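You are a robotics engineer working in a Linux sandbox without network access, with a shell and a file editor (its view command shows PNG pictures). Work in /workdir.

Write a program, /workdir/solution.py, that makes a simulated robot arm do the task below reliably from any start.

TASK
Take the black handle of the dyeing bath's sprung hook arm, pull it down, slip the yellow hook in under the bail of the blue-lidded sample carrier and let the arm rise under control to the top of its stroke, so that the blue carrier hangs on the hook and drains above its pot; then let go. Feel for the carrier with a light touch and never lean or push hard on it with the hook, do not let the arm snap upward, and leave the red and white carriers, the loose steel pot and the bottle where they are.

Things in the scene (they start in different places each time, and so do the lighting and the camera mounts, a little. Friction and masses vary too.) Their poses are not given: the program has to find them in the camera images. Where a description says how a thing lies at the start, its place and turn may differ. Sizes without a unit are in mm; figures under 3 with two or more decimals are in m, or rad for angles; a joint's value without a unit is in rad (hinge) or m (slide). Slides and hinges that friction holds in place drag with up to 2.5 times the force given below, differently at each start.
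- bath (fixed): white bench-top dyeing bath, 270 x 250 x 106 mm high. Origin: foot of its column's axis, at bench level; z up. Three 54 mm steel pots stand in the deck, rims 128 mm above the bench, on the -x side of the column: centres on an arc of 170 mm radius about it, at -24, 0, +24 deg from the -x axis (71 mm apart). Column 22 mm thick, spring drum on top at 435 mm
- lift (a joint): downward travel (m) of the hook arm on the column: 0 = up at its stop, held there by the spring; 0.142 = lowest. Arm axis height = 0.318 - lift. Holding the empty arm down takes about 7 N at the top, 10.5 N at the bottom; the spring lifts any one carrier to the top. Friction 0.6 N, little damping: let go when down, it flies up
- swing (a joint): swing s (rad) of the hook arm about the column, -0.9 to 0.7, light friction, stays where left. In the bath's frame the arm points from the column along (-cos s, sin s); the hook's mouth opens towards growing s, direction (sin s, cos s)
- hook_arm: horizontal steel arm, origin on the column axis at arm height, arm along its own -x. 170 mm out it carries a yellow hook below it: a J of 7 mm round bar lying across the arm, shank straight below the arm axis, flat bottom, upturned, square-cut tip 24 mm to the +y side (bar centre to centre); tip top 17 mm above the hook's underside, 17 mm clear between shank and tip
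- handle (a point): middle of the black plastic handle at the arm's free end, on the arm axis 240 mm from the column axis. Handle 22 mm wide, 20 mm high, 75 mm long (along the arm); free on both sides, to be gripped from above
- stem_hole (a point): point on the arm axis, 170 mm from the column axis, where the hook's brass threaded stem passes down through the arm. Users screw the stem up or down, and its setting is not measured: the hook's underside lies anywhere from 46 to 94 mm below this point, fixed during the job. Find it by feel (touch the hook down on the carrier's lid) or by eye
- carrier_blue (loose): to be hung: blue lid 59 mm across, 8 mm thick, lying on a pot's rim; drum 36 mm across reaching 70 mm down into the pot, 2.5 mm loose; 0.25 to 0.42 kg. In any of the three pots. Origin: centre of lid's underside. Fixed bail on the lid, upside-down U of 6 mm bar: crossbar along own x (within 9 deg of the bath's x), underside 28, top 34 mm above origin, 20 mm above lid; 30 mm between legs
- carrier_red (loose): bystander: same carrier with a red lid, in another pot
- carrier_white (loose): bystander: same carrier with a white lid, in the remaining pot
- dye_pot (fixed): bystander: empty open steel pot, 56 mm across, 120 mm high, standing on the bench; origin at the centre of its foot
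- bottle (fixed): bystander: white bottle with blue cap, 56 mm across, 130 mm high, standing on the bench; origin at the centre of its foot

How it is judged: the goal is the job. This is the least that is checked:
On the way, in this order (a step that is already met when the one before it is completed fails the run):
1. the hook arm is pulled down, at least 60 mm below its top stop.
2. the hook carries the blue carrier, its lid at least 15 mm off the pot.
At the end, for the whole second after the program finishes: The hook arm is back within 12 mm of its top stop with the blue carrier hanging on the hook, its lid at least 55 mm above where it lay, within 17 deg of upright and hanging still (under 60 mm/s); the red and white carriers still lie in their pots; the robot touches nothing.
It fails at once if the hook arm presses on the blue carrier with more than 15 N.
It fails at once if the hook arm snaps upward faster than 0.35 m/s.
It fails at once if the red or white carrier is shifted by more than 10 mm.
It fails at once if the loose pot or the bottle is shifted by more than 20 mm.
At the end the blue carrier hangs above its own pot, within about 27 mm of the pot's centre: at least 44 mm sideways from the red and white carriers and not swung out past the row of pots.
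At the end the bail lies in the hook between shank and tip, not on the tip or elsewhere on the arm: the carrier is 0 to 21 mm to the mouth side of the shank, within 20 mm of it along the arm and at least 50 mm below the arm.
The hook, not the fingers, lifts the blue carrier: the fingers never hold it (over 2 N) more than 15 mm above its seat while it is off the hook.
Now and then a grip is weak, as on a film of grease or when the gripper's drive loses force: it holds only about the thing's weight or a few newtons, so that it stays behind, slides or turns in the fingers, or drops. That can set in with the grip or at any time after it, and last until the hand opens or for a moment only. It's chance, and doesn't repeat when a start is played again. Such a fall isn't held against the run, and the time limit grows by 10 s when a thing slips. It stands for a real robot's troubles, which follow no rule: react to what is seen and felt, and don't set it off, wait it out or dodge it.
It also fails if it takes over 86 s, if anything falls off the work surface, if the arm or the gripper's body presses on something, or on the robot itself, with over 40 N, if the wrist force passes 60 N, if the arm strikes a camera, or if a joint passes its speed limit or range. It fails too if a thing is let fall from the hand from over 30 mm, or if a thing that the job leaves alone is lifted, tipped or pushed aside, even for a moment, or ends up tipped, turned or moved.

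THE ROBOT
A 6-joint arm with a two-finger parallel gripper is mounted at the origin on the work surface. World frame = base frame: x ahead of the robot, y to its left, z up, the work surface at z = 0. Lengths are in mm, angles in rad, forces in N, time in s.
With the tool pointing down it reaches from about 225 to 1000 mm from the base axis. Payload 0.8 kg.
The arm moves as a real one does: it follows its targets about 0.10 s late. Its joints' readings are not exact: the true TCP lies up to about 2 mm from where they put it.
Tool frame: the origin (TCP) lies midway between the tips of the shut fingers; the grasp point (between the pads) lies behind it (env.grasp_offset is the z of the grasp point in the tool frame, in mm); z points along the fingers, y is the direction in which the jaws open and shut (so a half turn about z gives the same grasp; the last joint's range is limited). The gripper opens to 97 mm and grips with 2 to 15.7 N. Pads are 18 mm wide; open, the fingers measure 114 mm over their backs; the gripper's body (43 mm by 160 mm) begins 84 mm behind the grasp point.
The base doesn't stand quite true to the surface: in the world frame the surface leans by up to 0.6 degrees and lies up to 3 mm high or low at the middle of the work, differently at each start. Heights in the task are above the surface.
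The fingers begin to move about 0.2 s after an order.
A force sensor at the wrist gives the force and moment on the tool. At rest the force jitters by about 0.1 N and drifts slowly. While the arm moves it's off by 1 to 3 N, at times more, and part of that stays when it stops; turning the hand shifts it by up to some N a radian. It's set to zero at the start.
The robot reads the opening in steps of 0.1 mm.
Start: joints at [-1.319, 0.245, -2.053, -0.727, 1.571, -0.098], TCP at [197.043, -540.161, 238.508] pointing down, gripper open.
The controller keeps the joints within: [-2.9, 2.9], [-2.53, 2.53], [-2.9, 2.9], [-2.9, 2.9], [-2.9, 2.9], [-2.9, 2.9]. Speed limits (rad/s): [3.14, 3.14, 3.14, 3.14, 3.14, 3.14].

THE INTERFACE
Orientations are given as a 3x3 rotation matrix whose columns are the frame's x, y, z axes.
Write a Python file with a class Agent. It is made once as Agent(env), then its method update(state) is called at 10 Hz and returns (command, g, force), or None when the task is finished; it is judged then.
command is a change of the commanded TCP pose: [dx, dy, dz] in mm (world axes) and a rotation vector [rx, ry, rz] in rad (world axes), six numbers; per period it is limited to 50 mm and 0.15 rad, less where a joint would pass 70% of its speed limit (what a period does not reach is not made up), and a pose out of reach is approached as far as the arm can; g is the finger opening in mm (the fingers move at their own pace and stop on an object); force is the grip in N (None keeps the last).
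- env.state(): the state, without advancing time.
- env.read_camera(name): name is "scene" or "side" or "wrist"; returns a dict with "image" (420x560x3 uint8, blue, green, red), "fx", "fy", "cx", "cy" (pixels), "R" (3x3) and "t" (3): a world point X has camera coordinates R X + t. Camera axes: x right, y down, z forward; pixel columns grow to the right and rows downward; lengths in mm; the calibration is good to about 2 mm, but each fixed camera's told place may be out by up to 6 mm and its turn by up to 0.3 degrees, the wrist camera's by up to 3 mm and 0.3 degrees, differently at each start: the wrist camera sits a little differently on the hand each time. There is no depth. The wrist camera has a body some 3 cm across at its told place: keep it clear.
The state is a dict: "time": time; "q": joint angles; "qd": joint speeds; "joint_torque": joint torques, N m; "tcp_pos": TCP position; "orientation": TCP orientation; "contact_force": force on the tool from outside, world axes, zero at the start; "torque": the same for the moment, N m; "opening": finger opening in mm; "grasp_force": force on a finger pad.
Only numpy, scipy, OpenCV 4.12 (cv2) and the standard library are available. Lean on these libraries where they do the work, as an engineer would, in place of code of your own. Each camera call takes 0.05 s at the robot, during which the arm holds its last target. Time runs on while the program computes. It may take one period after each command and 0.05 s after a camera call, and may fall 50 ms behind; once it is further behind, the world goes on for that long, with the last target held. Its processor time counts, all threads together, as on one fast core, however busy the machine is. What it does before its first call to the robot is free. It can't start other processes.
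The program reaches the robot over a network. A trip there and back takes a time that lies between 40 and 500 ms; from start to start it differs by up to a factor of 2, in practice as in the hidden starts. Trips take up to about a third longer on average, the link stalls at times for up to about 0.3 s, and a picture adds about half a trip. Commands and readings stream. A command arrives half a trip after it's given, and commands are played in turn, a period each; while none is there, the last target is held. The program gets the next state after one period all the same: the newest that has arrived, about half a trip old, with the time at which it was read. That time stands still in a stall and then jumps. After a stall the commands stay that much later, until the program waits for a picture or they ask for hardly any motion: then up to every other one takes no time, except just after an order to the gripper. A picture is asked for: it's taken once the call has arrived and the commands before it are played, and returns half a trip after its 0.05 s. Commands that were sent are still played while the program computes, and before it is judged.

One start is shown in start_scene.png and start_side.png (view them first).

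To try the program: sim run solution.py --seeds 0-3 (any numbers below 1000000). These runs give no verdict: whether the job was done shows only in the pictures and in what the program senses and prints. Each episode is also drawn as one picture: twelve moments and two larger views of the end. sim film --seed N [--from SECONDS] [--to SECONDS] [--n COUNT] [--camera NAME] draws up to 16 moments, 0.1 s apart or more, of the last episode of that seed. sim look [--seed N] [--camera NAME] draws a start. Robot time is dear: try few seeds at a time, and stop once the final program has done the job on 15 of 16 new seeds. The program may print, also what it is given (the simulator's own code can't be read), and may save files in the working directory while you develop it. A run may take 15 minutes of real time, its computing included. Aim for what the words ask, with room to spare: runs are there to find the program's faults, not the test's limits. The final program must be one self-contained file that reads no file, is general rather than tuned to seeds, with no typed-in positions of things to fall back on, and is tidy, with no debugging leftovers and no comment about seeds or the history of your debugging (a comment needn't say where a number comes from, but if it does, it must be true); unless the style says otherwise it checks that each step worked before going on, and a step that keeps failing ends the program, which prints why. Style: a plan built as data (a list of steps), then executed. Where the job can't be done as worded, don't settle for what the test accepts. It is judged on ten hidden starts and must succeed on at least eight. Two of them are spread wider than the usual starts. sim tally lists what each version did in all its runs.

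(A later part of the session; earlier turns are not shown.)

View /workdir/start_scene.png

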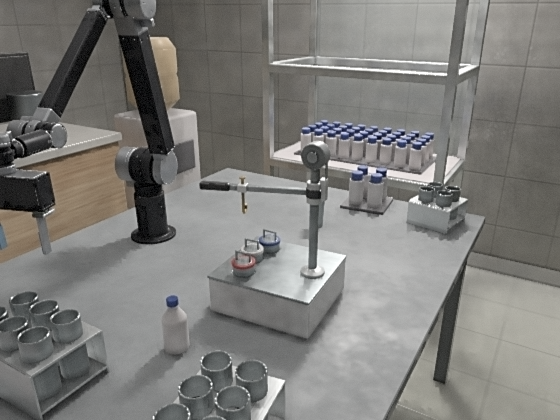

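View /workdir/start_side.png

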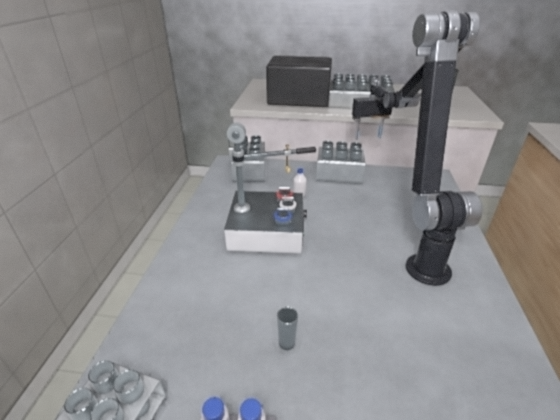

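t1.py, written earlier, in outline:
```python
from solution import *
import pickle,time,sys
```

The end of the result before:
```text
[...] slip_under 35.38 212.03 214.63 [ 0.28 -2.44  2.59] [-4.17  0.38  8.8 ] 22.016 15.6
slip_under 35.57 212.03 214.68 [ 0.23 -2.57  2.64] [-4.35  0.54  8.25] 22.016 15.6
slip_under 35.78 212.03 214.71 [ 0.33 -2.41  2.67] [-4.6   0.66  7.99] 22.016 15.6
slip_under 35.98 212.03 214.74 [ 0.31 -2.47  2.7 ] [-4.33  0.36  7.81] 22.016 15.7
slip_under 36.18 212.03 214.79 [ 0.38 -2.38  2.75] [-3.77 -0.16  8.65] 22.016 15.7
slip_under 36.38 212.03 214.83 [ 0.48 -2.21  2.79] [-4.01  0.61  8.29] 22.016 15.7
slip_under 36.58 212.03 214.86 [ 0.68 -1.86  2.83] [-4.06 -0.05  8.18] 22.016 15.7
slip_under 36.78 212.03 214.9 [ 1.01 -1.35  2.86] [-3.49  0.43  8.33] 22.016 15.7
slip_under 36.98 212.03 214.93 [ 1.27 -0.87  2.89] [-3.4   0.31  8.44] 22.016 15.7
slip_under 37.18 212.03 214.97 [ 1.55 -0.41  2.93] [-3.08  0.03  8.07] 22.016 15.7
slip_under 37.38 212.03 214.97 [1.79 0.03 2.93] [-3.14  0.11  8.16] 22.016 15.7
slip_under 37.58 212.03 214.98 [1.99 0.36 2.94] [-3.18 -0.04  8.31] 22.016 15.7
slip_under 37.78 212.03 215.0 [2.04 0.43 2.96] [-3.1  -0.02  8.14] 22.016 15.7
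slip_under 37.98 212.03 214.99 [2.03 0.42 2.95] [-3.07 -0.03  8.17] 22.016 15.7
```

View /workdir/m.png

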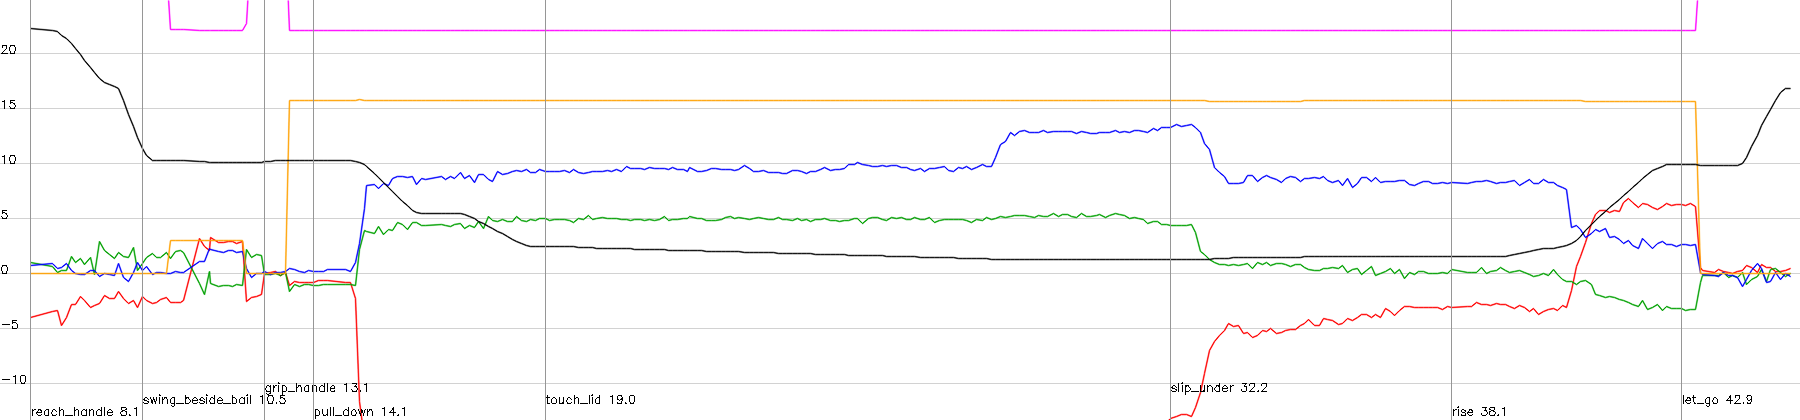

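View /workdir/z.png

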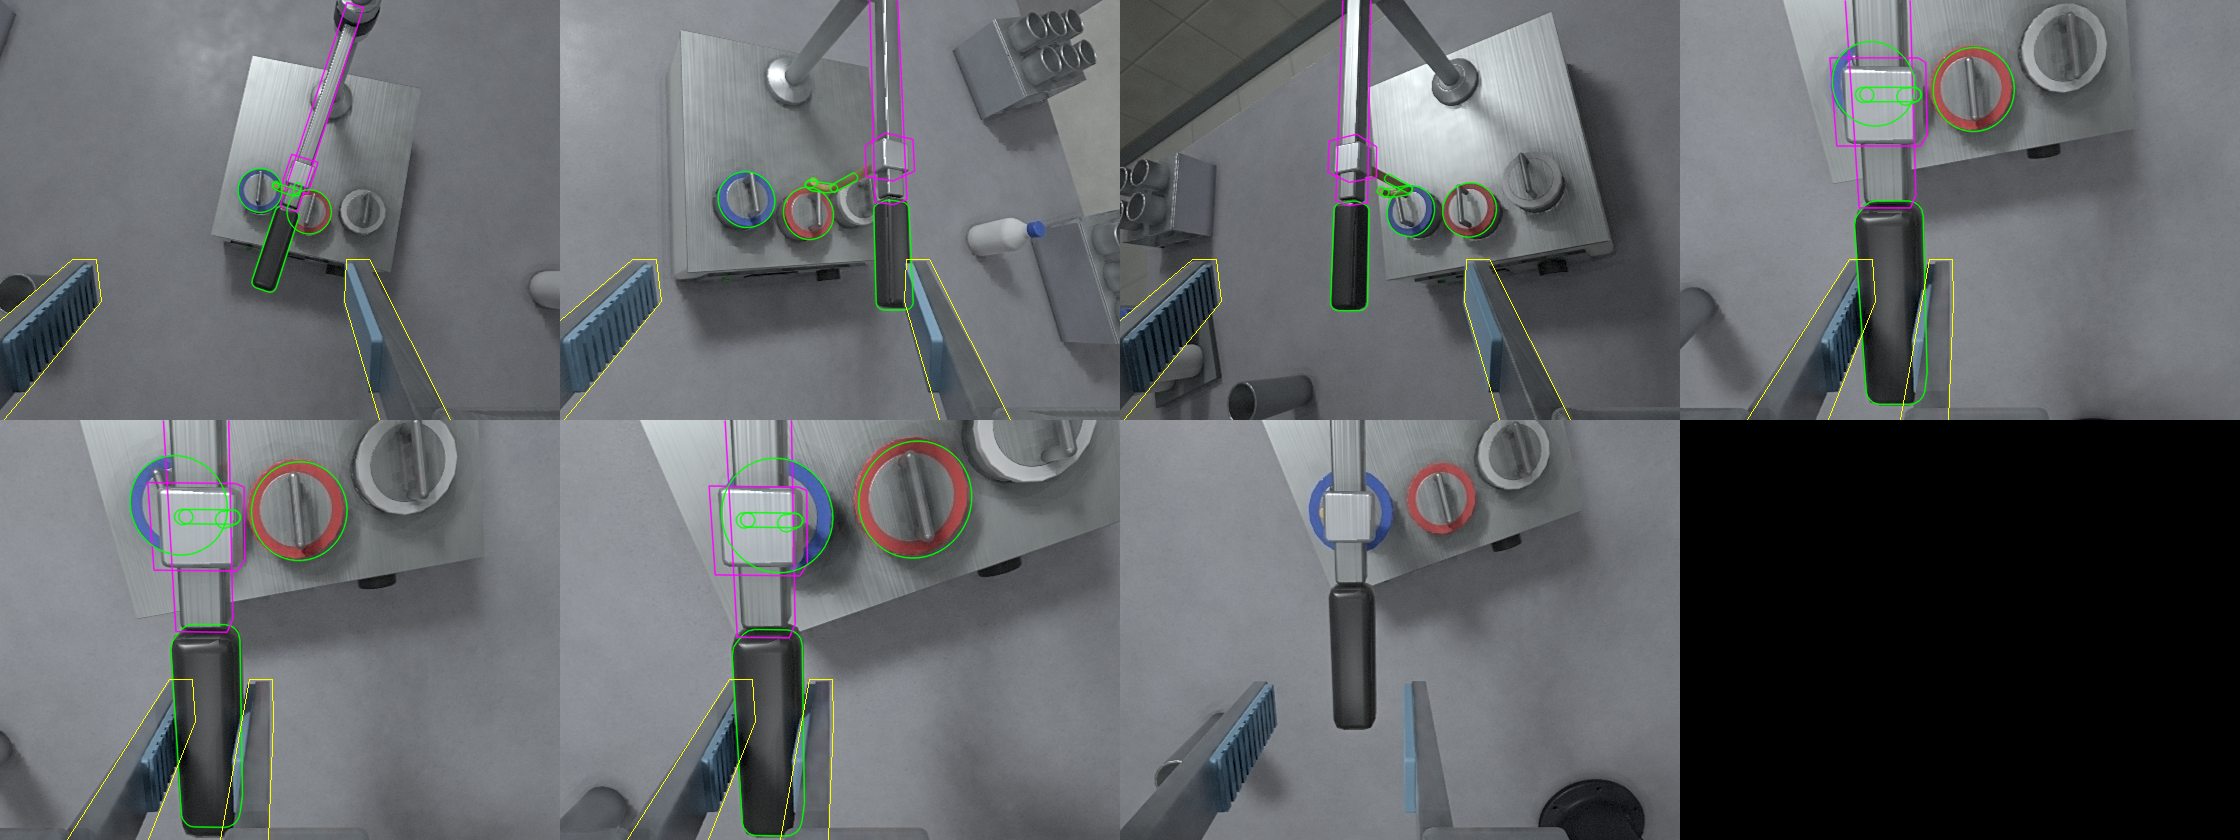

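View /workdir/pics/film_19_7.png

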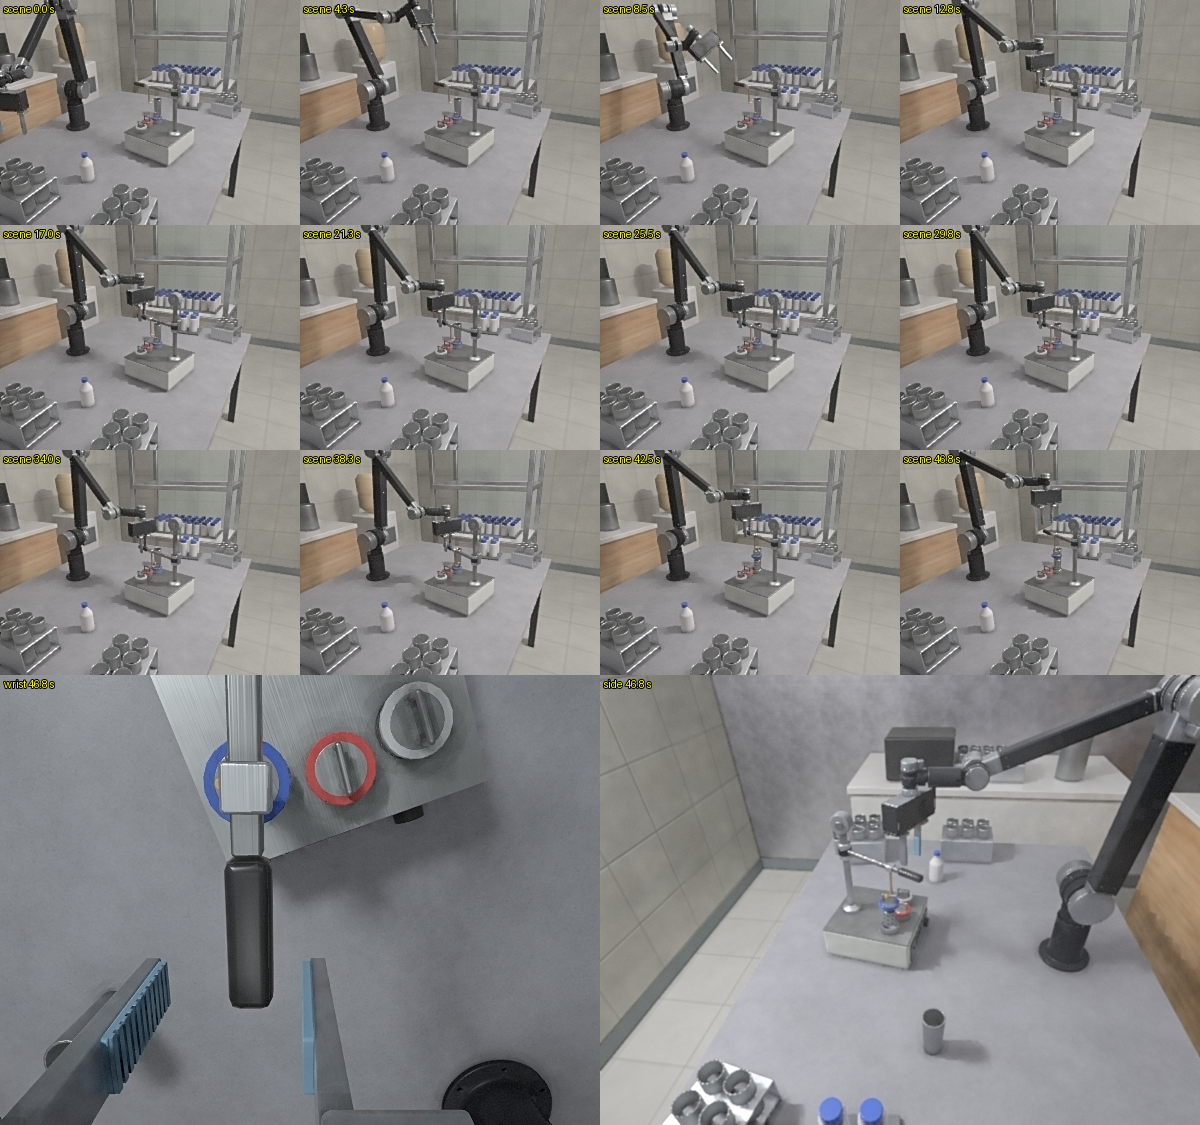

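```bash
cd /workdir; python3 -c "
import pickle,numpy as np
np.set_printoptions(precision=2,suppress=True,linewidth=220)
p,log,f=pickle.load(open('L/0.pkl','rb'))
for i,l in enumerate(log):
  if i>85 and (l[0] not in('touch_lid',) or i%8==0 ) and i%2==0: print(l[0][:6],'%.2f'%l[1]['time'],l[2].round(1),l[1]['tcp_pos']-log[i-2][2],l[1]['contact_force']-l[3],((l[1]['q']-log[i-2][1]['q'])*1000).round(1),l[1]['joint_torque'][:4])"
```

```text
reach_ 10.09 [446.2  26.7 321.2] [ 1.52 -1.18 15.84] [-2.29  1.47 -0.45] [  2.   16.7 -22.1 -44.7  -1.1   1. ] [ 4.59  5.27  5.11 -2.4 ]
reach_ 10.30 [446.2  26.7 303.8] [ 0.38 -0.64 11.88] [-2.49  2.36  0.03] [  1.1  24.8 -43.2 -62.1  -0.2   0.3] [ 4.58  4.46  5.26 -2.41]
swing_ 10.50 [446.2  26.7 301.4] [ 0.17 -0.5   9.06] [-2.14  0.89  0.24] [  0.3  24.7 -35.7 -59.3  -0.    0. ] [ 4.61  2.87  5.49 -2.39]
swing_ 10.70 [446.2  26.7 301.4] [-0.14 -0.47  0.75] [-2.74  1.78 -0.09] [  0.   14.3 -18.2 -31.1  -0.   -0. ] [ 4.63  1.03  5.74 -2.33]
swing_ 10.88 [446.2  26.7 301.4] [ 0.23 -0.48  0.73] [-2.45  1.39  0.  ] [ 0.   0.4 -0.5 -2.7 -0.   0. ] [ 4.61  1.2   5.33 -2.34]
swing_ 11.09 [446.2  26.7 301.4] [ 0.2  -0.51  0.7 ] [-2.68  1.35 -0.07] [ 0.1 -0.  -0.1 -0.1 -0.3  0.5] [ 4.46  0.51  5.26 -2.32]
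swing_ 11.30 [447.5  31.3 301.4] [ 0.21 -0.48  0.7 ] [-2.64  2.01  0.05] [0.  0.  0.  0.  0.1 0. ] [ 4.36 -0.09  5.18 -2.33]
swing_ 11.37 [451.   42.2 301.4] [-1.1  -5.09  0.7 ] [-2.53  1.91  0.05] [-0. -0. -0.  0.  0. -0.] [ 4.33 -0.28  5.15 -2.33]
swing_ 11.70 [451.   42.2 301.4] [ -3.89 -12.16   0.35] [ 3.13 -0.96  1.05] [ 9.5  2.2  0.3 -3.4 -1.8 29.5] [ 6.11  2.79  7.83 -1.12]
swing_ 11.90 [451.   42.2 301.4] [-2.51 -4.93 -0.51] [2.09 0.16 2.25] [16.4  5.8  3.2 -1.1 -0.  50.3] [ 5.93  3.46  9.39 -1.01]
swing_ 12.10 [451.   42.2 301.4] [-1.27 -1.3  -0.54] [ 2.78 -1.23  1.92] [ 8.4  3.5  3.  -0.4 -0.5 22.1] [ 5.89  3.19  9.3  -1.  ]
swing_ 12.30 [451.   42.2 301.4] [-1.26 -1.27 -0.53] [ 2.87 -1.18  2.06] [0.1 0.  0.  0.  0.  0.8] [ 5.89  3.1   9.32 -1.  ]
swing_ 12.48 [451.   42.2 301.4] [-1.26 -1.27 -0.53] [ 2.73 -1.08  1.9 ] [-0.   0.  -0.  -0.  -0.   0.1] [ 5.87  3.09  9.33 -1.  ]
swing_ 12.69 [451.   42.2 301.4] [-1.57 -1.05 -0.81] [-2.57  2.16  0.38] [ 0.1 -0.  -0.4  0.7  0.7 -0. ] [ 5.53  3.17  9.45 -0.98]
swing_ 12.90 [451.   42.2 301.4] [-1.75 -0.55 -1.22] [-2.13  1.7  -0.02] [ 1.   0.7  0.1  1.   0.1 -0. ] [ 4.61  2.75 12.55 -0.66]
grip_h 13.07 [451.   42.2 301.4] [-0.96 -0.36 -0.44] [-0.01 -0.17  0.12] [0.1 0.4 2.2 0.8 0.8 0. ] [ 4.61  2.76 12.44 -0.64]
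grip_h 13.30 [451.   42.2 301.4] [-0.15 -0.3   0.48] [ 0.1  -0.04  0.09] [0.  0.1 2.1 0.5 0.4 0. ] [ 4.59  2.78 12.53 -0.66]
grip_h 13.50 [451.   42.2 301.4] [ 0.02 -0.29  0.68] [0.06 0.04 0.16] [-0.   0.   0.5  0.2  0.1 -0. ] [ 4.6   2.76 12.53 -0.65]
grip_h 13.69 [451.   42.2 301.4] [-0.   -0.26  0.68] [-0.76 -1.03  0.28] [-0.  -0.   0.1  0.3  0.2  0.4] [ 4.6   2.78 12.62 -0.76]
grip_h 13.90 [451.   42.2 301.4] [-0.   -0.27  0.69] [-0.91 -1.07  0.02] [ 0.  -0.   0.   0.  -0.1 -0. ] [ 4.59  2.77 12.73 -0.76]
pull_d 14.09 [451.   42.2 301.4] [-0.02 -0.26  0.67] [-0.83 -1.17  0.16] [ 0.  0. -0.  0.  0. -0.] [ 4.6   2.77 12.83 -0.75]
pull_d 14.30 [451.   42.2 301.4] [-0.   -0.27  0.68] [-0.69 -1.09  0.09] [-0.  0.  0. -0.  0.  0.] [ 4.58  2.78 12.87 -0.75]
pull_d 14.78 [451.   42.2 298.9] [-0.02 -0.27  0.66] [-0.88 -1.09  0.31] [ 0.  0. -0.  0. -0.  0.] [ 4.59  2.77 12.88 -0.75]
pull_d 14.97 [451.   42.2 291.4] [ 0.   -0.25  2.86] [-2.3  -1.11  1.  ] [ 0.   0.7 -0.   0.1  0.1  0. ] [ 4.29  4.19 10.72 -2.43]
pull_d 15.18 [451.   42.2 282.7] [0.51 0.38 6.96] [-15.09   3.87   5.84] [ 0.5  6.  -4.4 -9.8  2.   0.1] [ 2.75  7.49  7.83 -4.37]
pull_d 15.38 [451.   42.2 274.1] [0.88 0.97 8.03] [-15.62   3.63   8.07] [  0.9  11.5 -12.9 -26.2   1.   -0. ] [ 2.65  7.46  7.52 -4.27]
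pull_d 15.57 [451.   42.2 265.4] [0.93 0.99 8.28] [-16.47   3.51   8.11] [  0.   13.  -13.5 -26.4   0.   -0. ] [ 2.69  7.35  7.45 -4.23]
pull_d 15.77 [451.   42.2 256.7] [0.98 1.   8.59] [-15.08   3.88   8.57] [ -0.   13.5 -13.1 -26.6   0.   -0. ] [ 2.69  7.04  7.41 -4.17]
pull_d 15.97 [451.   42.2 251.7] [1.03 1.01 8.13] [-16.26   4.4    8.81] [  0.   15.4 -14.  -29.3   0.   -0. ] [ 2.68  6.86  7.33 -4.13]
pull_d 16.18 [451.   42.2 251.1] [1.05 1.01 5.46] [-15.13   4.61   8.81] [  0.   13.6 -11.3 -24.6   0.   -0. ] [ 2.68  5.22  7.39 -3.98]
pull_d 16.38 [451.   42.2 251.1] [1.07 1.02 2.98] [-14.87   4.33   8.63] [-0.   5.7 -4.4 -9.9  0.  -0. ] [ 2.69  5.19  7.32 -3.95]
pull_d 16.78 [451.   42.1 251.1] [1.08 1.01 2.83] [-14.95   4.41   8.78] [-0.   0.3 -0.4 -0.8 -0.   0. ] [ 2.69  5.6   7.28 -4.  ]
pull_d 16.98 [451.   42.1 249.9] [1.11 1.09 2.85] [-14.87   4.2    8.74] [ 0. -0.  0. -0.  0. -0.] [ 2.51  5.5   7.24 -4.  ]
pull_d 17.18 [451.   42.1 246.4] [1.13 1.11 3.86] [-15.08   4.5    9.11] [-0.   0.2 -0.7 -1.7  0.2  0. ] [ 2.51  7.14  7.16 -4.  ]
pull_d 17.38 [451.   42.1 241.8] [1.15 1.11 4.79] [-15.44   4.28   8.9 ] [-0.   4.8 -3.6 -8.2  0.  -0. ] [ 2.51  6.51  7.15 -4.03]
pull_d 17.58 [451.   42.1 237.2] [1.16 1.13 5.05] [-15.14   4.66   8.95] [  0.    8.1  -6.2 -14.2   0.    0. ] [ 2.52  6.07  7.13 -3.98]
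pull_d 17.78 [451.   42.1 232.6] [1.2  1.13 5.18] [-14.96   5.13   8.52] [ -0.    8.5  -6.3 -14.8   0.   -0. ] [ 2.51  6.01  7.08 -3.95]
pull_d 17.97 [451.   42.1 228. ] [1.21 1.13 5.54] [-14.42   4.67   9.19] [ -0.    8.3  -5.9 -14.2   0.   -0. ] [ 2.51  5.83  7.02 -3.92]
pull_d 18.18 [451.   42.1 223.7] [1.24 1.14 5.12] [-14.93   4.72   9.03] [  0.   10.   -6.8 -16.9   0.   -0. ] [ 2.5   5.7   6.97 -3.88]
pull_d 18.38 [451.   42.1 221.3] [1.27 1.18 5.06] [-15.23   5.1    9.28] [ -0.    9.   -5.9 -14.9   0.2  -0. ] [ 2.5   5.38  6.91 -3.84]
pull_d 18.58 [451.   42.1 221.1] [1.29 1.17 3.8 ] [-14.86   4.7    9.41] [ -0.    7.5  -4.7 -12.1   0.    0. ] [ 2.51  4.76  6.88 -3.78]
pull_d 18.77 [451.   42.1 221.1] [1.29 1.19 2.75] [-14.47   4.77   9.18] [ 0.   2.8 -1.7 -4.5 -0.  -0. ] [ 2.5   4.7   6.87 -3.78]
touch_ 19.58 [451.   42.1 220.2] [1.31 1.18 3.25] [-14.62   4.62   9.36] [-0.  -0.  -0.3 -0.9  0.  -0. ] [ 2.51  6.8   6.85 -3.8 ]
touch_ 20.38 [451.   42.1 219.3] [1.3  1.19 2.84] [-14.58   4.92   9.22] [ 0.   0.5 -0.3 -0.8  0.   0. ] [ 2.51  5.01  6.83 -3.77]
touch_ 21.18 [451.   42.1 218.3] [1.31 1.19 2.83] [-14.83   4.88   9.62] [ 0.   0.5 -0.3 -0.8 -0.   0. ] [ 2.51  4.99  6.81 -3.78]
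touch_ 21.98 [451.   42.1 217.3] [1.32 1.19 2.83] [-14.29   5.     9.22] [ 0.   0.6 -0.3 -0.9  0.   0. ] [ 2.52  4.97  6.79 -3.77]
touch_ 22.77 [451.   42.1 216.4] [1.35 1.24 2.86] [-14.18   5.08   9.39] [-0.   0.5 -0.3 -0.8 -0.   0. ] [ 2.51  4.92  6.74 -3.76]
touch_ 23.57 [451.   42.1 215.4] [1.36 1.24 2.86] [-14.52   4.91   9.36] [ 0.   0.5 -0.3 -0.8 -0.  -0. ] [ 2.5   4.89  6.73 -3.76]
touch_ 24.38 [451.   42.1 214.5] [1.36 1.24 2.83] [-14.48   4.77   9.24] [-0.   0.5 -0.3 -0.8 -0.  -0. ] [ 2.5   4.87  6.71 -3.75]
touch_ 25.18 [451.   42.1 213.5] [1.37 1.24 2.84] [-14.69   4.71   9.43] [-0.   0.5 -0.3 -0.8  0.  -0. ] [ 2.51  4.83  6.71 -3.74]
touch_ 25.98 [451.   42.1 212.5] [1.38 1.24 2.82] [-14.35   5.03   9.71] [ 0.   0.5 -0.3 -0.9  0.  -0. ] [ 2.52  4.81  6.69 -3.74]
touch_ 26.76 [451.   42.1 211.6] [1.38 1.24 2.85] [-14.48   5.05   9.32] [-0.   0.5 -0.3 -0.7  0.  -0. ] [ 2.51  4.78  6.68 -3.72]
touch_ 27.57 [451.   42.1 210.6] [1.36 1.24 2.8 ] [-14.46   4.84   9.25] [ 0.   0.5 -0.3 -0.8 -0.  -0. ] [ 2.5   4.76  6.66 -3.72]
touch_ 28.38 [451.   42.1 209.7] [1.4  1.24 2.82] [-14.3    4.87   9.67] [-0.   0.5 -0.3 -0.8 -0.   0. ] [ 2.5   4.71  6.64 -3.7 ]
touch_ 29.18 [451.   42.1 209.5] [1.46 1.31 2.99] [-17.36   5.13  12.82] [ 0. -0. -0. -0. -0. -0.] [ 2.51  5.94  6.42 -3.86]
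touch_ 29.98 [451.   42.1 210. ] [1.46 1.32 2.69] [-17.52   5.33  12.88] [ 0.  0. -0.  0.  0.  0.] [ 2.5   4.8   6.62 -3.6 ]
touch_ 30.78 [451.   42.1 210.8] [1.46 1.32 1.9 ] [-17.59   5.04  12.75] [ 0. -0. -0. -0. -0. -0.] [ 2.51  1.2   7.37 -2.48]
touch_ 31.58 [451.   42.1 211.6] [1.44 1.3  1.09] [-16.03   4.89  12.87] [-0.  -0.   0.   0.2 -0.   0. ] [ 2.5  -2.39  8.12 -1.55]
slip_u 32.16 [451.   42.1 212. ] [1.41 1.26 0.48] [-13.22   4.34  13.21] [-0.  -0.   0.1  0.2 -0.1  0. ] [ 2.5  -4.96  8.67 -1.18]
slip_u 32.38 [451.1  42.4 212. ] [1.38 1.22 0.46] [-12.9    4.31  13.35] [-0.  0. -0.  0. -0.  0.] [ 2.56 -5.27  8.75 -0.98]
slip_u 32.58 [451.3  43.  212. ] [1.28 0.92 0.46] [-13.01   4.43  13.47] [ 0.  0.  0.  0. -0. -0.] [ 3.22 -4.89  8.89 -0.95]
slip_u 32.78 [451.6  43.9 212. ] [1.11 0.5  0.52] [-10.87   1.91  12.73] [ 0.6 -0.   0.1 -0.2 -0.5  1. ] [ 3.4  -4.    9.25 -0.94]
slip_u 32.97 [452.   45.1 212. ] [ 0.86 -0.14  0.59] [-7.08  1.2  11.2 ] [ 0.9  0.   0.1 -0.2 -0.6  3.6] [ 4.06 -2.73  9.76 -0.9 ]
slip_u 33.18 [452.6  46.6 212. ] [ 0.78 -0.39  0.92] [-5.69  0.76  9.15] [ 2.2  0.1  0.9 -0.  -0.1  6.9] [ 4.09 -0.67  9.78 -0.85]
slip_u 33.38 [453.2  48.4 212. ] [ 0.7  -0.65  1.36] [-4.55  0.7   8.1 ] [2.7 0.  1.1 0.  0.  8.3] [ 4.17  1.7   9.86 -0.78]
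slip_u 33.58 [453.9  50.2 212. ] [ 0.68 -0.82  2.01] [-4.77  0.7   8.12] [ 3.5 -0.   1.5  0.   0.  10.7] [ 4.16  4.73  9.89 -0.69]
slip_u 33.77 [454.6  52.  212. ] [ 0.74 -0.82  2.36] [-5.4   0.83  8.82] [ 4.   0.9  1.9 -0.   0.  12. ] [ 4.12  4.27  9.87 -0.58]
slip_u 33.98 [455.3  53.8 212. ] [ 0.79 -0.8   2.32] [-5.71  0.94  8.34] [ 4.1  1.9  2.   0.  -0.  12.2] [ 4.09  4.42  9.87 -0.49]
slip_u 34.17 [456.1  55.6 212. ] [ 0.83 -0.79  2.36] [-5.34  0.98  8.87] [ 4.   1.7  2.   0.  -0.  12.2] [ 4.08  4.36  9.88 -0.38]
slip_u 34.38 [456.8  57.4 212. ] [ 0.88 -0.77  2.4 ] [-5.49  0.88  8.53] [ 4.   1.7  2.   0.  -0.  12.1] [ 4.07  4.31  9.86 -0.26]
slip_u 34.58 [457.6  59.2 212. ] [ 0.9  -0.76  2.44] [-5.2   0.75  8.63] [ 3.9  1.8  2.2  0.5 -0.  12. ] [ 4.11  4.27  9.75 -0.36]
slip_u 34.78 [458.3  61.  212. ] [ 0.97 -0.69  2.47] [-5.16  0.81  8.66] [ 4.1  1.9  2.3  0.3 -0.  12.6] [ 4.13  4.23  9.7  -0.36]
slip_u 34.98 [459.1  62.8 212. ] [ 1.01 -0.68  2.51] [-4.57  0.47  8.63] [ 3.9  1.8  2.2  0.3  0.  12. ] [ 4.14  4.16  9.65 -0.33]
slip_u 35.18 [459.9  64.5 212. ] [ 1.06 -0.68  2.56] [-4.74  0.2   8.72] [ 3.8  1.9  2.3  0.3 -0.  12. ] [ 4.17  4.12  9.59 -0.31]
slip_u 35.38 [460.7  66.3 212. ] [ 1.1  -0.68  2.59] [-4.17  0.38  8.8 ] [ 3.8  1.9  2.3  0.3 -0.  11.9] [ 4.18  4.08  9.54 -0.29]
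slip_u 35.57 [461.6  68.  212. ] [ 1.06 -0.82  2.64] [-4.35  0.54  8.25] [ 3.5  1.7  2.1  0.3 -0.  10.9] [ 4.21  4.04  9.51 -0.28]
slip_u 35.78 [462.4  69.8 212. ] [ 1.17 -0.67  2.67] [-4.6   0.66  7.99] [ 4.1  2.2  2.6  0.4  0.  12.9] [ 4.24  3.98  9.45 -0.25]
slip_u 35.98 [463.3  71.5 212. ] [ 1.17 -0.73  2.7 ] [-4.33  0.36  7.81] [ 3.6  1.9  2.3  0.3 -0.  11.4] [ 4.27  3.93  9.39 -0.25]
slip_u 36.18 [464.1  73.3 212. ] [ 1.25 -0.65  2.75] [-3.77 -0.16  8.65] [ 3.8  2.1  2.6  0.4  0.  12.3] [ 4.28  3.88  9.34 -0.23]
slip_u 36.38 [464.9  74.8 212. ] [ 1.28 -0.66  2.79] [-4.01  0.61  8.29] [ 3.6  2.1  2.5  0.4 -0.  11.8] [ 4.32  3.83  9.29 -0.22]
slip_u 36.58 [465.6  76.1 212. ] [ 1.35 -0.59  2.83] [-4.06 -0.05  8.18] [ 3.4  2.   2.4  0.4 -0.  11. ] [ 4.31  3.74  9.23 -0.2 ]
slip_u 36.78 [466.1  77.1 212. ] [ 1.53 -0.36  2.86] [-3.49  0.43  8.33] [ 3.1  1.9  2.3  0.3 -0.  10.3] [ 4.33  3.69  9.18 -0.18]
slip_u 36.98 [466.5  77.8 212. ] [ 1.64 -0.17  2.89] [-3.4   0.31  8.44] [ 2.5  1.4  1.8  0.3 -0.   7.9] [ 4.35  3.63  9.15 -0.18]
slip_u 37.18 [466.7  78.2 212. ] [1.77 0.01 2.93] [-3.08  0.03  8.07] [ 1.8  1.1  1.4  0.2 -0.   6. ] [ 4.35  3.61  9.12 -0.16]
slip_u 37.38 [466.8  78.3 212. ] [1.86 0.17 2.93] [-3.14  0.11  8.16] [1.2 0.7 0.9 0.1 0.  3.9] [ 4.35  3.58  9.09 -0.15]
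slip_u 37.58 [466.8  78.3 212. ] [1.99 0.36 2.94] [-3.18 -0.04  8.31] [ 0.7  0.4  0.6  0.1 -0.   2.3] [ 4.34  3.57  9.08 -0.16]
slip_u 37.78 [466.8  78.3 212. ] [2.04 0.43 2.96] [-3.1  -0.02  8.14] [0.1 0.1 0.1 0.  0.  0.5] [ 4.35  3.59  9.09 -0.15]
slip_u 37.98 [466.8  78.3 212. ] [2.03 0.42 2.95] [-3.07 -0.03  8.17] [ 0.  0. -0.  0. -0.  0.] [ 4.36  3.58  9.08 -0.15]
rise 38.40 [466.8  78.3 212.5] [2.02 0.42 2.95] [-3.04  0.04  8.09] [-0. -0. -0.  0.  0.  0.] [ 4.36  3.59  9.09 -0.16]
rise 38.60 [466.8  78.3 213.9] [2.01 0.42 2.47] [-2.71  0.05  8.35] [ 0.   0.   0.   0.1 -0.1 -0. ] [ 4.35  2.42  9.3  -0.08]
rise 38.81 [466.8  78.3 215.7] [1.96 0.38 1.1 ] [-2.87 -0.03  8.38] [ 0.  -0.   1.2  3.2 -0.2  0. ] [ 4.35 -2.89  9.1  -0.12]
rise 39.01 [466.8  78.3 217.6] [ 1.92  0.38 -0.66] [-2.75  0.23  8.15] [-0.   0.   2.1  5.4  0.  -0. ] [  4.34 -10.54   9.05  -0.1 ]
rise 39.21 [466.8  78.3 219.4] [ 1.86  0.38 -2.41] [-2.82  0.26  8.22] [ 0.  -0.   2.3  5.9  0.   0. ] [  4.35 -17.68   9.04  -0.07]
rise 39.39 [466.8  78.3 221.2] [ 1.86  0.37 -2.71] [-3.19  0.17  8.38] [-0.  -3.1  2.1  5.6 -0.  -0. ] [  4.35 -15.82   9.08  -0.08]
rise 39.61 [466.8  78.3 223. ] [ 1.84  0.38 -2.56] [-3.11  0.04  8.25] [ 0.  -4.1  2.4  6.6 -0.   0. ] [  4.35 -15.83   9.15  -0.08]
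rise 39.80 [466.8  78.3 223.9] [ 1.84  0.36 -2.56] [-3.23 -0.31  8.11] [-0.  -3.5  2.2  5.8 -0.  -0. ] [  4.35 -15.72   9.18  -0.11]
rise 40.01 [466.8  78.3 224.4] [ 1.83  0.37 -1.96] [-3.49 -0.08  8.5 ] [ 0.  -3.1  1.9  5.   0.   0. ] [  4.35 -15.46   9.22  -0.13]
rise 40.21 [466.8  78.3 227. ] [ 1.83  0.36 -1.82] [-3.22  0.3   8.26] [-0.  -1.2  0.8  2.  -0.   0. ] [  4.36 -15.75   9.26  -0.12]
rise 40.41 [466.8  78.3 232.3] [ 1.81  0.35 -3.33] [-2.98 -0.61  7.78] [-0.  -2.3  1.6  4.2 -0.  -0. ] [  4.36 -16.48   9.34  -0.08]
rise 40.60 [466.8  78.3 239.7] [ 1.71  0.27 -5.27] [-1.59 -0.76  4.1 ] [-0.  -6.8  4.4 11.8 -0.3 -0. ] [  4.37 -17.14   9.69  -0.18]
rise 40.79 [466.8  78.3 247.3] [ 1.51 -0.   -6.16] [ 1.49 -0.75  3.99] [ -0.  -13.2   7.6  20.2  -1.2   0.3] [  4.16 -18.73   8.98   0.2 ]
rise 41.01 [466.8  78.3 254.9] [ 1.4  -0.25 -3.2 ] [ 4.5  -1.05  3.61] [ -0.  -20.6  11.   27.1  -1.1   0.4] [  3.89 -17.22   8.11   0.54]
rise 41.19 [466.8  78.3 262.6] [ 1.26 -0.44 -3.35] [ 5.69 -2.08  3.74] [ -0.  -13.9   9.5  22.6  -0.8   0.2] [  3.71 -17.43   7.5    0.83]
rise 41.40 [466.8  78.3 270.2] [ 1.22 -0.48 -3.01] [ 5.47 -2.12  3.23] [ -0.  -13.9  11.2  25.1  -0.2   0. ] [  3.72 -17.5    7.69   0.82]
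rise 41.60 [466.8  78.3 277.8] [ 1.16 -0.51 -3.07] [ 5.62 -2.42  3.06] [ -0.  -12.7  11.   23.9  -0.1  -0. ] [  3.71 -17.45   7.88   0.82]
rise 41.79 [466.8  78.3 285.4] [ 1.13 -0.56 -3.44] [ 6.73 -2.69  2.98] [ -0.  -11.8  10.8  22.7  -0.2   0. ] [  3.71 -17.43   8.05   0.83]
rise 42.01 [466.8  78.3 292. ] [ 1.06 -0.59 -2.89] [ 5.97 -3.08  2.27] [ -0.  -12.8  12.5  25.5  -0.1   0.2] [  3.72 -17.38   8.26   0.83]
rise 42.20 [466.8  78.3 295.9] [ 1.03 -0.6  -2.41] [ 6.2  -3.35  2.7 ] [  0.  -10.6  11.1  21.7  -0.1   0. ] [  3.71 -16.91   8.32   0.79]
rise 42.41 [466.8  78.3 297.3] [ 1.   -0.65 -0.57] [ 5.74 -2.86  2.73] [-0.  -8.5  9.1 17.5 -0.2  0. ] [  3.73 -16.62   8.42   0.77]
rise 42.61 [466.8  78.3 297.3] [ 0.98 -0.66  0.97] [ 6.35 -3.08  2.61] [-0.  -4.1  4.6  8.6 -0.   0. ] [  3.71 -16.5    8.46   0.75]
rise 42.81 [466.8  78.3 297.3] [ 0.98 -0.66  1.53] [ 6.21 -3.25  2.45] [-0.  -0.8  0.9  1.8 -0.  -0. ] [  3.72 -16.82   8.53   0.79]
let_go 43.01 [466.8  78.3 297.3] [ 0.97 -0.65  1.53] [ 6.1  -3.39  2.62] [ 0.  -0.   0.   0.1  0.  -0. ] [  3.71 -16.79   8.53   0.79]
let_go 43.20 [466.8  78.3 297.3] [ 0.97 -0.66  1.53] [ 6.08 -3.35  2.55] [ 0.  0. -0. -0. -0. -0.] [  3.7  -16.78   8.52   0.78]
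let_go 43.36 [466.8  78.3 297.3] [-0.24 -0.54  0.59] [ 0.27 -0.27 -0.14] [ 0.1  0.  -0.4  4.9  0.6  0.3] [  3.56 -17.01   8.19  -0.85]
let_go 43.60 [466.8  78.3 297.3] [-0.23 -0.53  0.62] [ 0.07 -0.23 -0.24] [ 0.  -0.   0.  -0.   0.   0.4] [  3.19 -17.46   7.49  -0.85]
let_go 43.80 [466.8  78.3 298.9] [-0.23 -0.46  0.6 ] [0.12 0.02 0.07] [ 0.   0.  -0.   0.   0.3 -0. ] [  2.91 -17.84   6.91  -0.85]
let_go 43.98 [466.8  78.3 311.8] [-0.23 -0.41 -1.01] [-0.01 -0.22 -0.24] [-0.  -0.   0.  -0.   0.2  0. ] [  2.65 -18.52   6.48  -0.8 ]
let_go 44.21 [466.8  78.3 328.2] [ -2.98  -0.52 -12.48] [ 0.24  0.03 -1.18] [ 0.  -6.4  0.8 13.   0.   0. ] [  2.33 -20.54  14.51  -0.66]
let_go 44.39 [466.8  78.3 344.5] [ -1.34  -0.45 -13.53] [ 0.48 -0.63  0.25] [ -0.  -18.   25.3  38.2   0.   -0. ] [  2.07 -17.95  12.83  -0.58]
let_go 44.61 [466.8  78.3 360.8] [ -0.24  -0.41 -10.74] [0.77 0.33 0.44] [ -0.  -21.3  33.1  51.3  -0.   -0. ] [  1.76 -17.59  13.25  -0.58]
let_go 44.79 [466.8  78.3 367.3] [ -0.03  -0.31 -11.9 ] [ 0.49  0.34 -0.79] [  0.  -15.7  27.4  42.8   0.4   0. ] [  1.5  -17.42  13.43  -0.59]
let_go 45.00 [466.8  78.3 367.3] [ 0.3  -0.3  -2.84] [ 0.13  0.07 -0.58] [ -0.  -14.6  28.4  41.5   0.   -0. ] [  1.19 -15.42  12.63  -0.65]
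let_go 45.20 [466.8  78.3 367.3] [ 0.11 -0.31  0.82] [ 0.44 -0.08 -0.3 ] [-0.  -3.4  7.2 11.5 -0.  -0. ] [  0.92 -16.13  13.19  -0.64]
```

```bash
cd /workdir; cat > kin.py <<'E'
import pickle,numpy as np
np.set_printoptions(precision=2,suppress=True,linewidth=220)
p,log,f=pickle.load(open('L/0.pkl','rb'))
L=[l for l in log if abs(l[1]['q'][4]-1.571)<.03]
q=np.array([l[1]['q'] for l in L]);P=np.array([l[1]['tcp_pos'] for l in L])
r=P[:,0]*np.cos(q[:,0])+P[:,1]*np.sin(q[:,0]);y=-P[:,0]*np.sin(q[:,0])+P[:,1]*np.cos(q[:,0])
a=q[:,1];b=a-q[:,2];c=b+q[:,3]
A=np.c_[np.ones(len(q)),np.exp(1j*a),np.exp(1j*b),np.exp(1j*c)]
x=np.linalg.lstsq(A,P[:,2]+1j*r,rcond=None)[0];print(x,abs(x),abs(A@x-P[:,2]-1j*r).max(),y.mean(),y.std(),c.min(),c.max(),q[-100])
from t1 import *
out=[]
for k in (1,2):
    i,b,m,vs,r=f[k+2];m=Model(m);v=View(p[i][1])
    BODIES['bar']=Body('arm',box((-101,0,0),(202,13,14)),None);BODIES['block']=Body('arm',box((-170,0,0),(22,21,22)),None)
    out.append(draw(m,p[i][1],v,3)[:,300:1100])
cv2.imwrite('m.png',np.hstack(out))
E
python3 kin.py
```

View /workdir/m.png

```text
[245.49  -0.04j 490.55  -0.01j 408.94  -0.j   147.6 +211.1j ] [245.49 490.55 408.94 257.58] 0.0497434574424202 56.823511672287864 0.5817866262231024 1.0322008326834384 1.5805338932377224 [ 0.01  0.09 -2.34 -0.87  1.57  0.42]
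```

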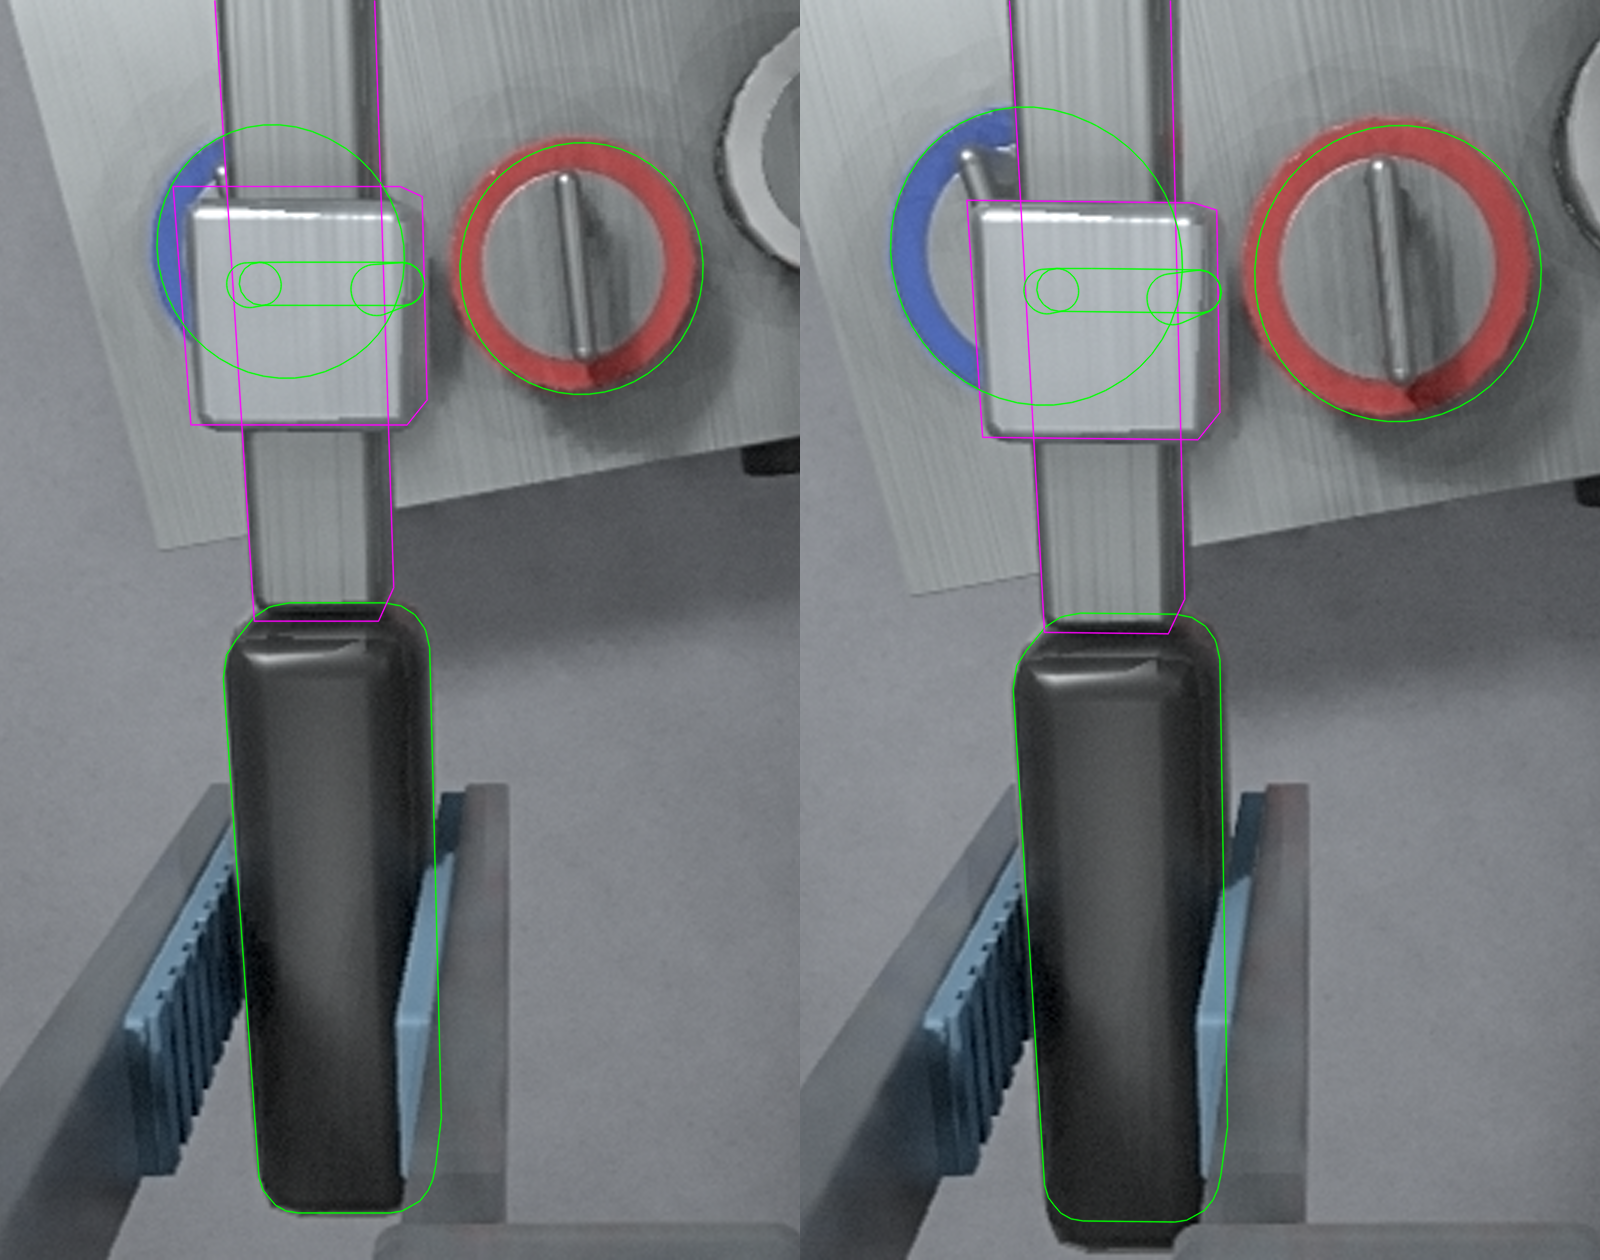

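```bash
cd /workdir; cat > plant.py <<'E'
import numpy as np,itertools
def jac(r,z):
    w=(z-245.5+211)+1j*(r-147.6);d=abs(w);a=np.angle(w)-np.arccos((490.5**2+d*d-409**2)/(2*490.5*d))
    e=490.5*np.exp(1j*a);f=w-e;t=-211+147.6j
    c=[1j*(e+f+t),-1j*(f+t),1j*t]
    return np.array([[x.real for x in c],[x.imag for x in c],[1,-1,1]])
def run(r,z,k,delay,fs,G,mode,v0,acc,vmax,gate):
    J=jac(r,z);Ji=np.linalg.inv(J);b=np.array([4.2,1.2,1.5])*1e-3*fs
    qc=np.zeros(3);q=qc-b*np.sign(Ji@[-1,0,0]);z0=(J@q)[0];H=[0.]*9;qf=qc.copy()
    def step(dz,dr):
        nonlocal qc,q,qf
        qc=qc+Ji@[dz,dr,0];qf=qf+.65*(qc-qf);q=np.clip(q,qf-b,qf+b);H.append((J@q)[0]-z0);return H[-1-delay]
    T=1.8;m=0
    if mode and k>0.15:
        while m<T+.6: m=step(.4,0)
        for _ in range(3): m=step(0,0)
    n=0
    while n<2:
        m=step(np.clip(G*(T-m),-.4,.4),0);n=n+1 if abs(T-m)<.3 else 0
    t1=len(H);s=0;E=[]
    while s<40:
        e=T-m;ds=.1*min(v0+acc*s,vmax)*np.clip((gate-abs(e))/(gate*.6),0,1);s+=ds
        m=step(np.clip(G*e,-.4,.4),ds*(k+s/160-.12));E.append((s,H[-1]-T))
        if len(H)>600:break
    E=np.array(E);return t1/10,(len(H)-t1)/10,abs(E[E[:,0]<6,1]).max(),abs(E[(E[:,0]>6)&(E[:,0]<36),1]).max()
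for G,mode,v in itertools.product((.15,.25,.35),(0,1),((3,.3,7),(4,0,4),(2,.4,6),(6,0,6))):
    R=np.array([run(r,z,k,d,fs,G,mode,*v,.7) for r in(380,520) for z in (175,210) for k in(-.9,-.6,-.3,-.1,0,.1,.3,.6,.9) for d in(1,3) for fs in(.7,1,1.5)])
    print(G,mode,v,R.mean(0).round(2),R.max(0).round(2))
E
python3 plant.py
```

```text
Still running in the background as job /tmp/bash_jobs.1000/6c7e9d4b8400 (pid 8672).
```

```bash
cd /workdir; kill -- -$(cat /tmp/bash_jobs.1000/6c7e9d4b8400/pid); cat /tmp/bash_jobs.1000/6c7e9d4b8400/stdout; sed -i 's/while n<2:/while n<2 and len(H)<200:/; s/while m<T+.6:/while m<T+.6 and len(H)<200:/' plant.py; python3 -c "
exec(open('plant.py').read().split('for G,mode')[0]);J=jac(450,212);print(J,np.linalg.inv(J)*1e3)"; timeout 200 python3 plant.py
```

```text
[[-450.          412.56337676 -147.6       ]
 [ -33.5         522.56926835 -211.        ]
 [   1.           -1.            1.        ]] [[-2.20580722e+00  1.87585294e+00  7.02278256e+01]
 [ 1.25664121e+00  2.14089184e+00  6.37208419e+02]
 [ 3.46244842e+00  2.65038892e-01  1.56698059e+03]]
0.15 0 (3, 0.3, 7) [ 3.36 12.11  0.88  0.73] [ 4.2  56.    2.86  3.59]
0.15 0 (4, 0, 4) [ 3.36 15.91  0.95  0.7 ] [ 4.2  56.6   2.87  2.85]
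0.15 0 (2, 0.4, 6) [ 3.36 13.19  0.81  0.66] [ 4.2  56.    2.6   3.28]
0.15 0 (6, 0, 6) [ 3.36 13.04  1.02  0.86] [ 4.2  56.    3.29  3.28]
0.15 1 (3, 0.3, 7) [ 4.16 10.98  0.66  0.58] [ 7.4  56.    2.86  3.55]
0.15 1 (4, 0, 4) [ 4.16 15.03  0.71  0.58] [ 7.4  56.6   2.87  2.84]
0.15 1 (2, 0.4, 6) [ 4.16 11.18  0.56  0.47] [ 7.4  56.    2.6   3.22]
0.15 1 (6, 0, 6) [ 4.16 11.7   0.76  0.73] [ 7.4  56.    3.29  3.32]
0.25 0 (3, 0.3, 7) [ 3.14 25.73  1.24  1.26] [ 7.1  57.1   2.71  3.45]
0.25 0 (4, 0, 4) [ 3.14 32.08  1.28  1.15] [ 7.1  57.5   2.74  2.72]
0.25 0 (2, 0.4, 6) [ 3.14 27.82  1.18  1.17] [ 7.1  57.1   2.65  3.05]
0.25 0 (6, 0, 6) [ 3.14 26.81  1.41  1.33] [ 7.1  57.1   3.16  3.13]
0.25 1 (3, 0.3, 7) [ 4.43 24.85  1.1   1.17] [20.   57.1   2.71  3.37]
0.25 1 (4, 0, 4) [ 4.43 30.83  1.15  1.08] [20.   57.4   2.74  2.72]
0.25 1 (2, 0.4, 6) [ 4.43 26.9   1.03  1.1 ] [20.   57.1   2.65  3.05]
0.25 1 (6, 0, 6) [ 4.43 25.56  1.28  1.23] [20.   57.1   3.16  3.13]
0.35 0 (3, 0.3, 7) [ 3.59 29.55  1.37  1.34] [10.1  57.1   2.81  3.22]
0.35 0 (4, 0, 4) [ 3.59 35.19  1.41  1.28] [10.1  57.7   2.84  2.8 ]
0.35 0 (2, 0.4, 6) [ 3.59 30.83  1.34  1.24] [10.1  57.1   2.83  3.03]
0.35 0 (6, 0, 6) [ 3.59 31.41  1.52  1.47] [10.1  57.1   3.15  3.15]
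0.35 1 (3, 0.3, 7) [ 4.66 28.19  1.2   1.25] [12.9  57.1   2.81  3.25]
0.35 1 (4, 0, 4) [ 4.66 33.62  1.25  1.21] [12.9  57.7   2.84  2.8 ]
0.35 1 (2, 0.4, 6) [ 4.66 30.14  1.17  1.2 ] [12.9  57.1   2.83  3.03]
0.35 1 (6, 0, 6) [ 4.66 30.15  1.39  1.38] [12.9  57.1   3.15  3.15]
```

```bash
cd /workdir; python3 - <<'E'
s=open('plant.py').read()
s=s.replace("H.append((J@q)[0]-z0)","H.append(zz(q,qf)-z0)").replace("z0=(J@q)[0];","zz=lambda q,qf:(J@q)[0]-con*.7*(J@(q-qf))[1];z0=zz(q,qc);").replace("vmax,gate)","vmax,gate,con)")
a=s.index("    if mode and");b=s.index("    n=0")
s=s[:a]+s[b:]
s=s.replace("    t1=len(H)","    if mode and k>0.05:\n        w=(J@qc)[0]-m\n        for _ in range(3): m=step(-w*.3,0)\n    t1=len(H)")
s=s.replace("(.15,.25,.35)","(.1,.15,.2,.25)").replace("*v,.7)","*v,.8,con)").replace("for fs in(.7,1,1.5)","for fs in(.7,1.4) for con in(.8,1)").replace("((3,.3,7),(4,0,4),(2,.4,6),(6,0,6))","((3,.4,7),(6,0,6))")
open('plant.py','w').write(s)
E
timeout 250 python3 plant.py
```

```text
0.1 0 (3, 0.4, 7) [4.58 8.41 0.44 0.3 ] [ 6.1  13.2   1.65  1.11]
0.1 0 (6, 0, 6) [4.58 8.5  0.5  0.32] [ 6.1  13.4   2.29  1.16]
0.1 1 (3, 0.4, 7) [4.72 6.88 0.17 0.14] [ 6.4  12.9   0.4   0.71]
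0.1 1 (6, 0, 6) [4.72 7.09 0.17 0.15] [ 6.4  13.    0.44  0.64]
0.15 0 (3, 0.4, 7) [3.36 7.81 0.47 0.26] [ 4.3  11.1   1.6   1.06]
0.15 0 (6, 0, 6) [3.36 7.94 0.55 0.28] [ 4.3  11.2   2.21  1.05]
0.15 1 (3, 0.4, 7) [3.5  6.77 0.23 0.13] [ 4.6  10.7   0.63  0.7 ]
0.15 1 (6, 0, 6) [3.5  6.97 0.24 0.13] [ 4.6  10.8   0.66  0.64]
0.2 0 (3, 0.4, 7) [2.81 7.61 0.54 0.23] [ 3.5  10.3   1.41  1.05]
0.2 0 (6, 0, 6) [2.81 7.79 0.62 0.27] [ 3.5  10.4   1.96  1.06]
0.2 1 (3, 0.4, 7) [2.94 6.79 0.35 0.16] [3.8  9.9  0.85 0.68]
0.2 1 (6, 0, 6) [2.94 7.   0.37 0.17] [ 3.8  10.    0.91  0.73]
0.25 0 (3, 0.4, 7) [3.24 7.97 0.64 0.34] [ 7.4  15.1   1.64  1.29]
0.25 0 (6, 0, 6) [3.24 8.06 0.72 0.4 ] [ 7.4  15.    2.48  2.05]
0.25 1 (3, 0.4, 7) [3.38 7.49 0.5  0.31] [ 7.7  15.1   1.64  1.29]
0.25 1 (6, 0, 6) [3.38 7.57 0.53 0.33] [ 7.7  15.    2.48  1.27]
```

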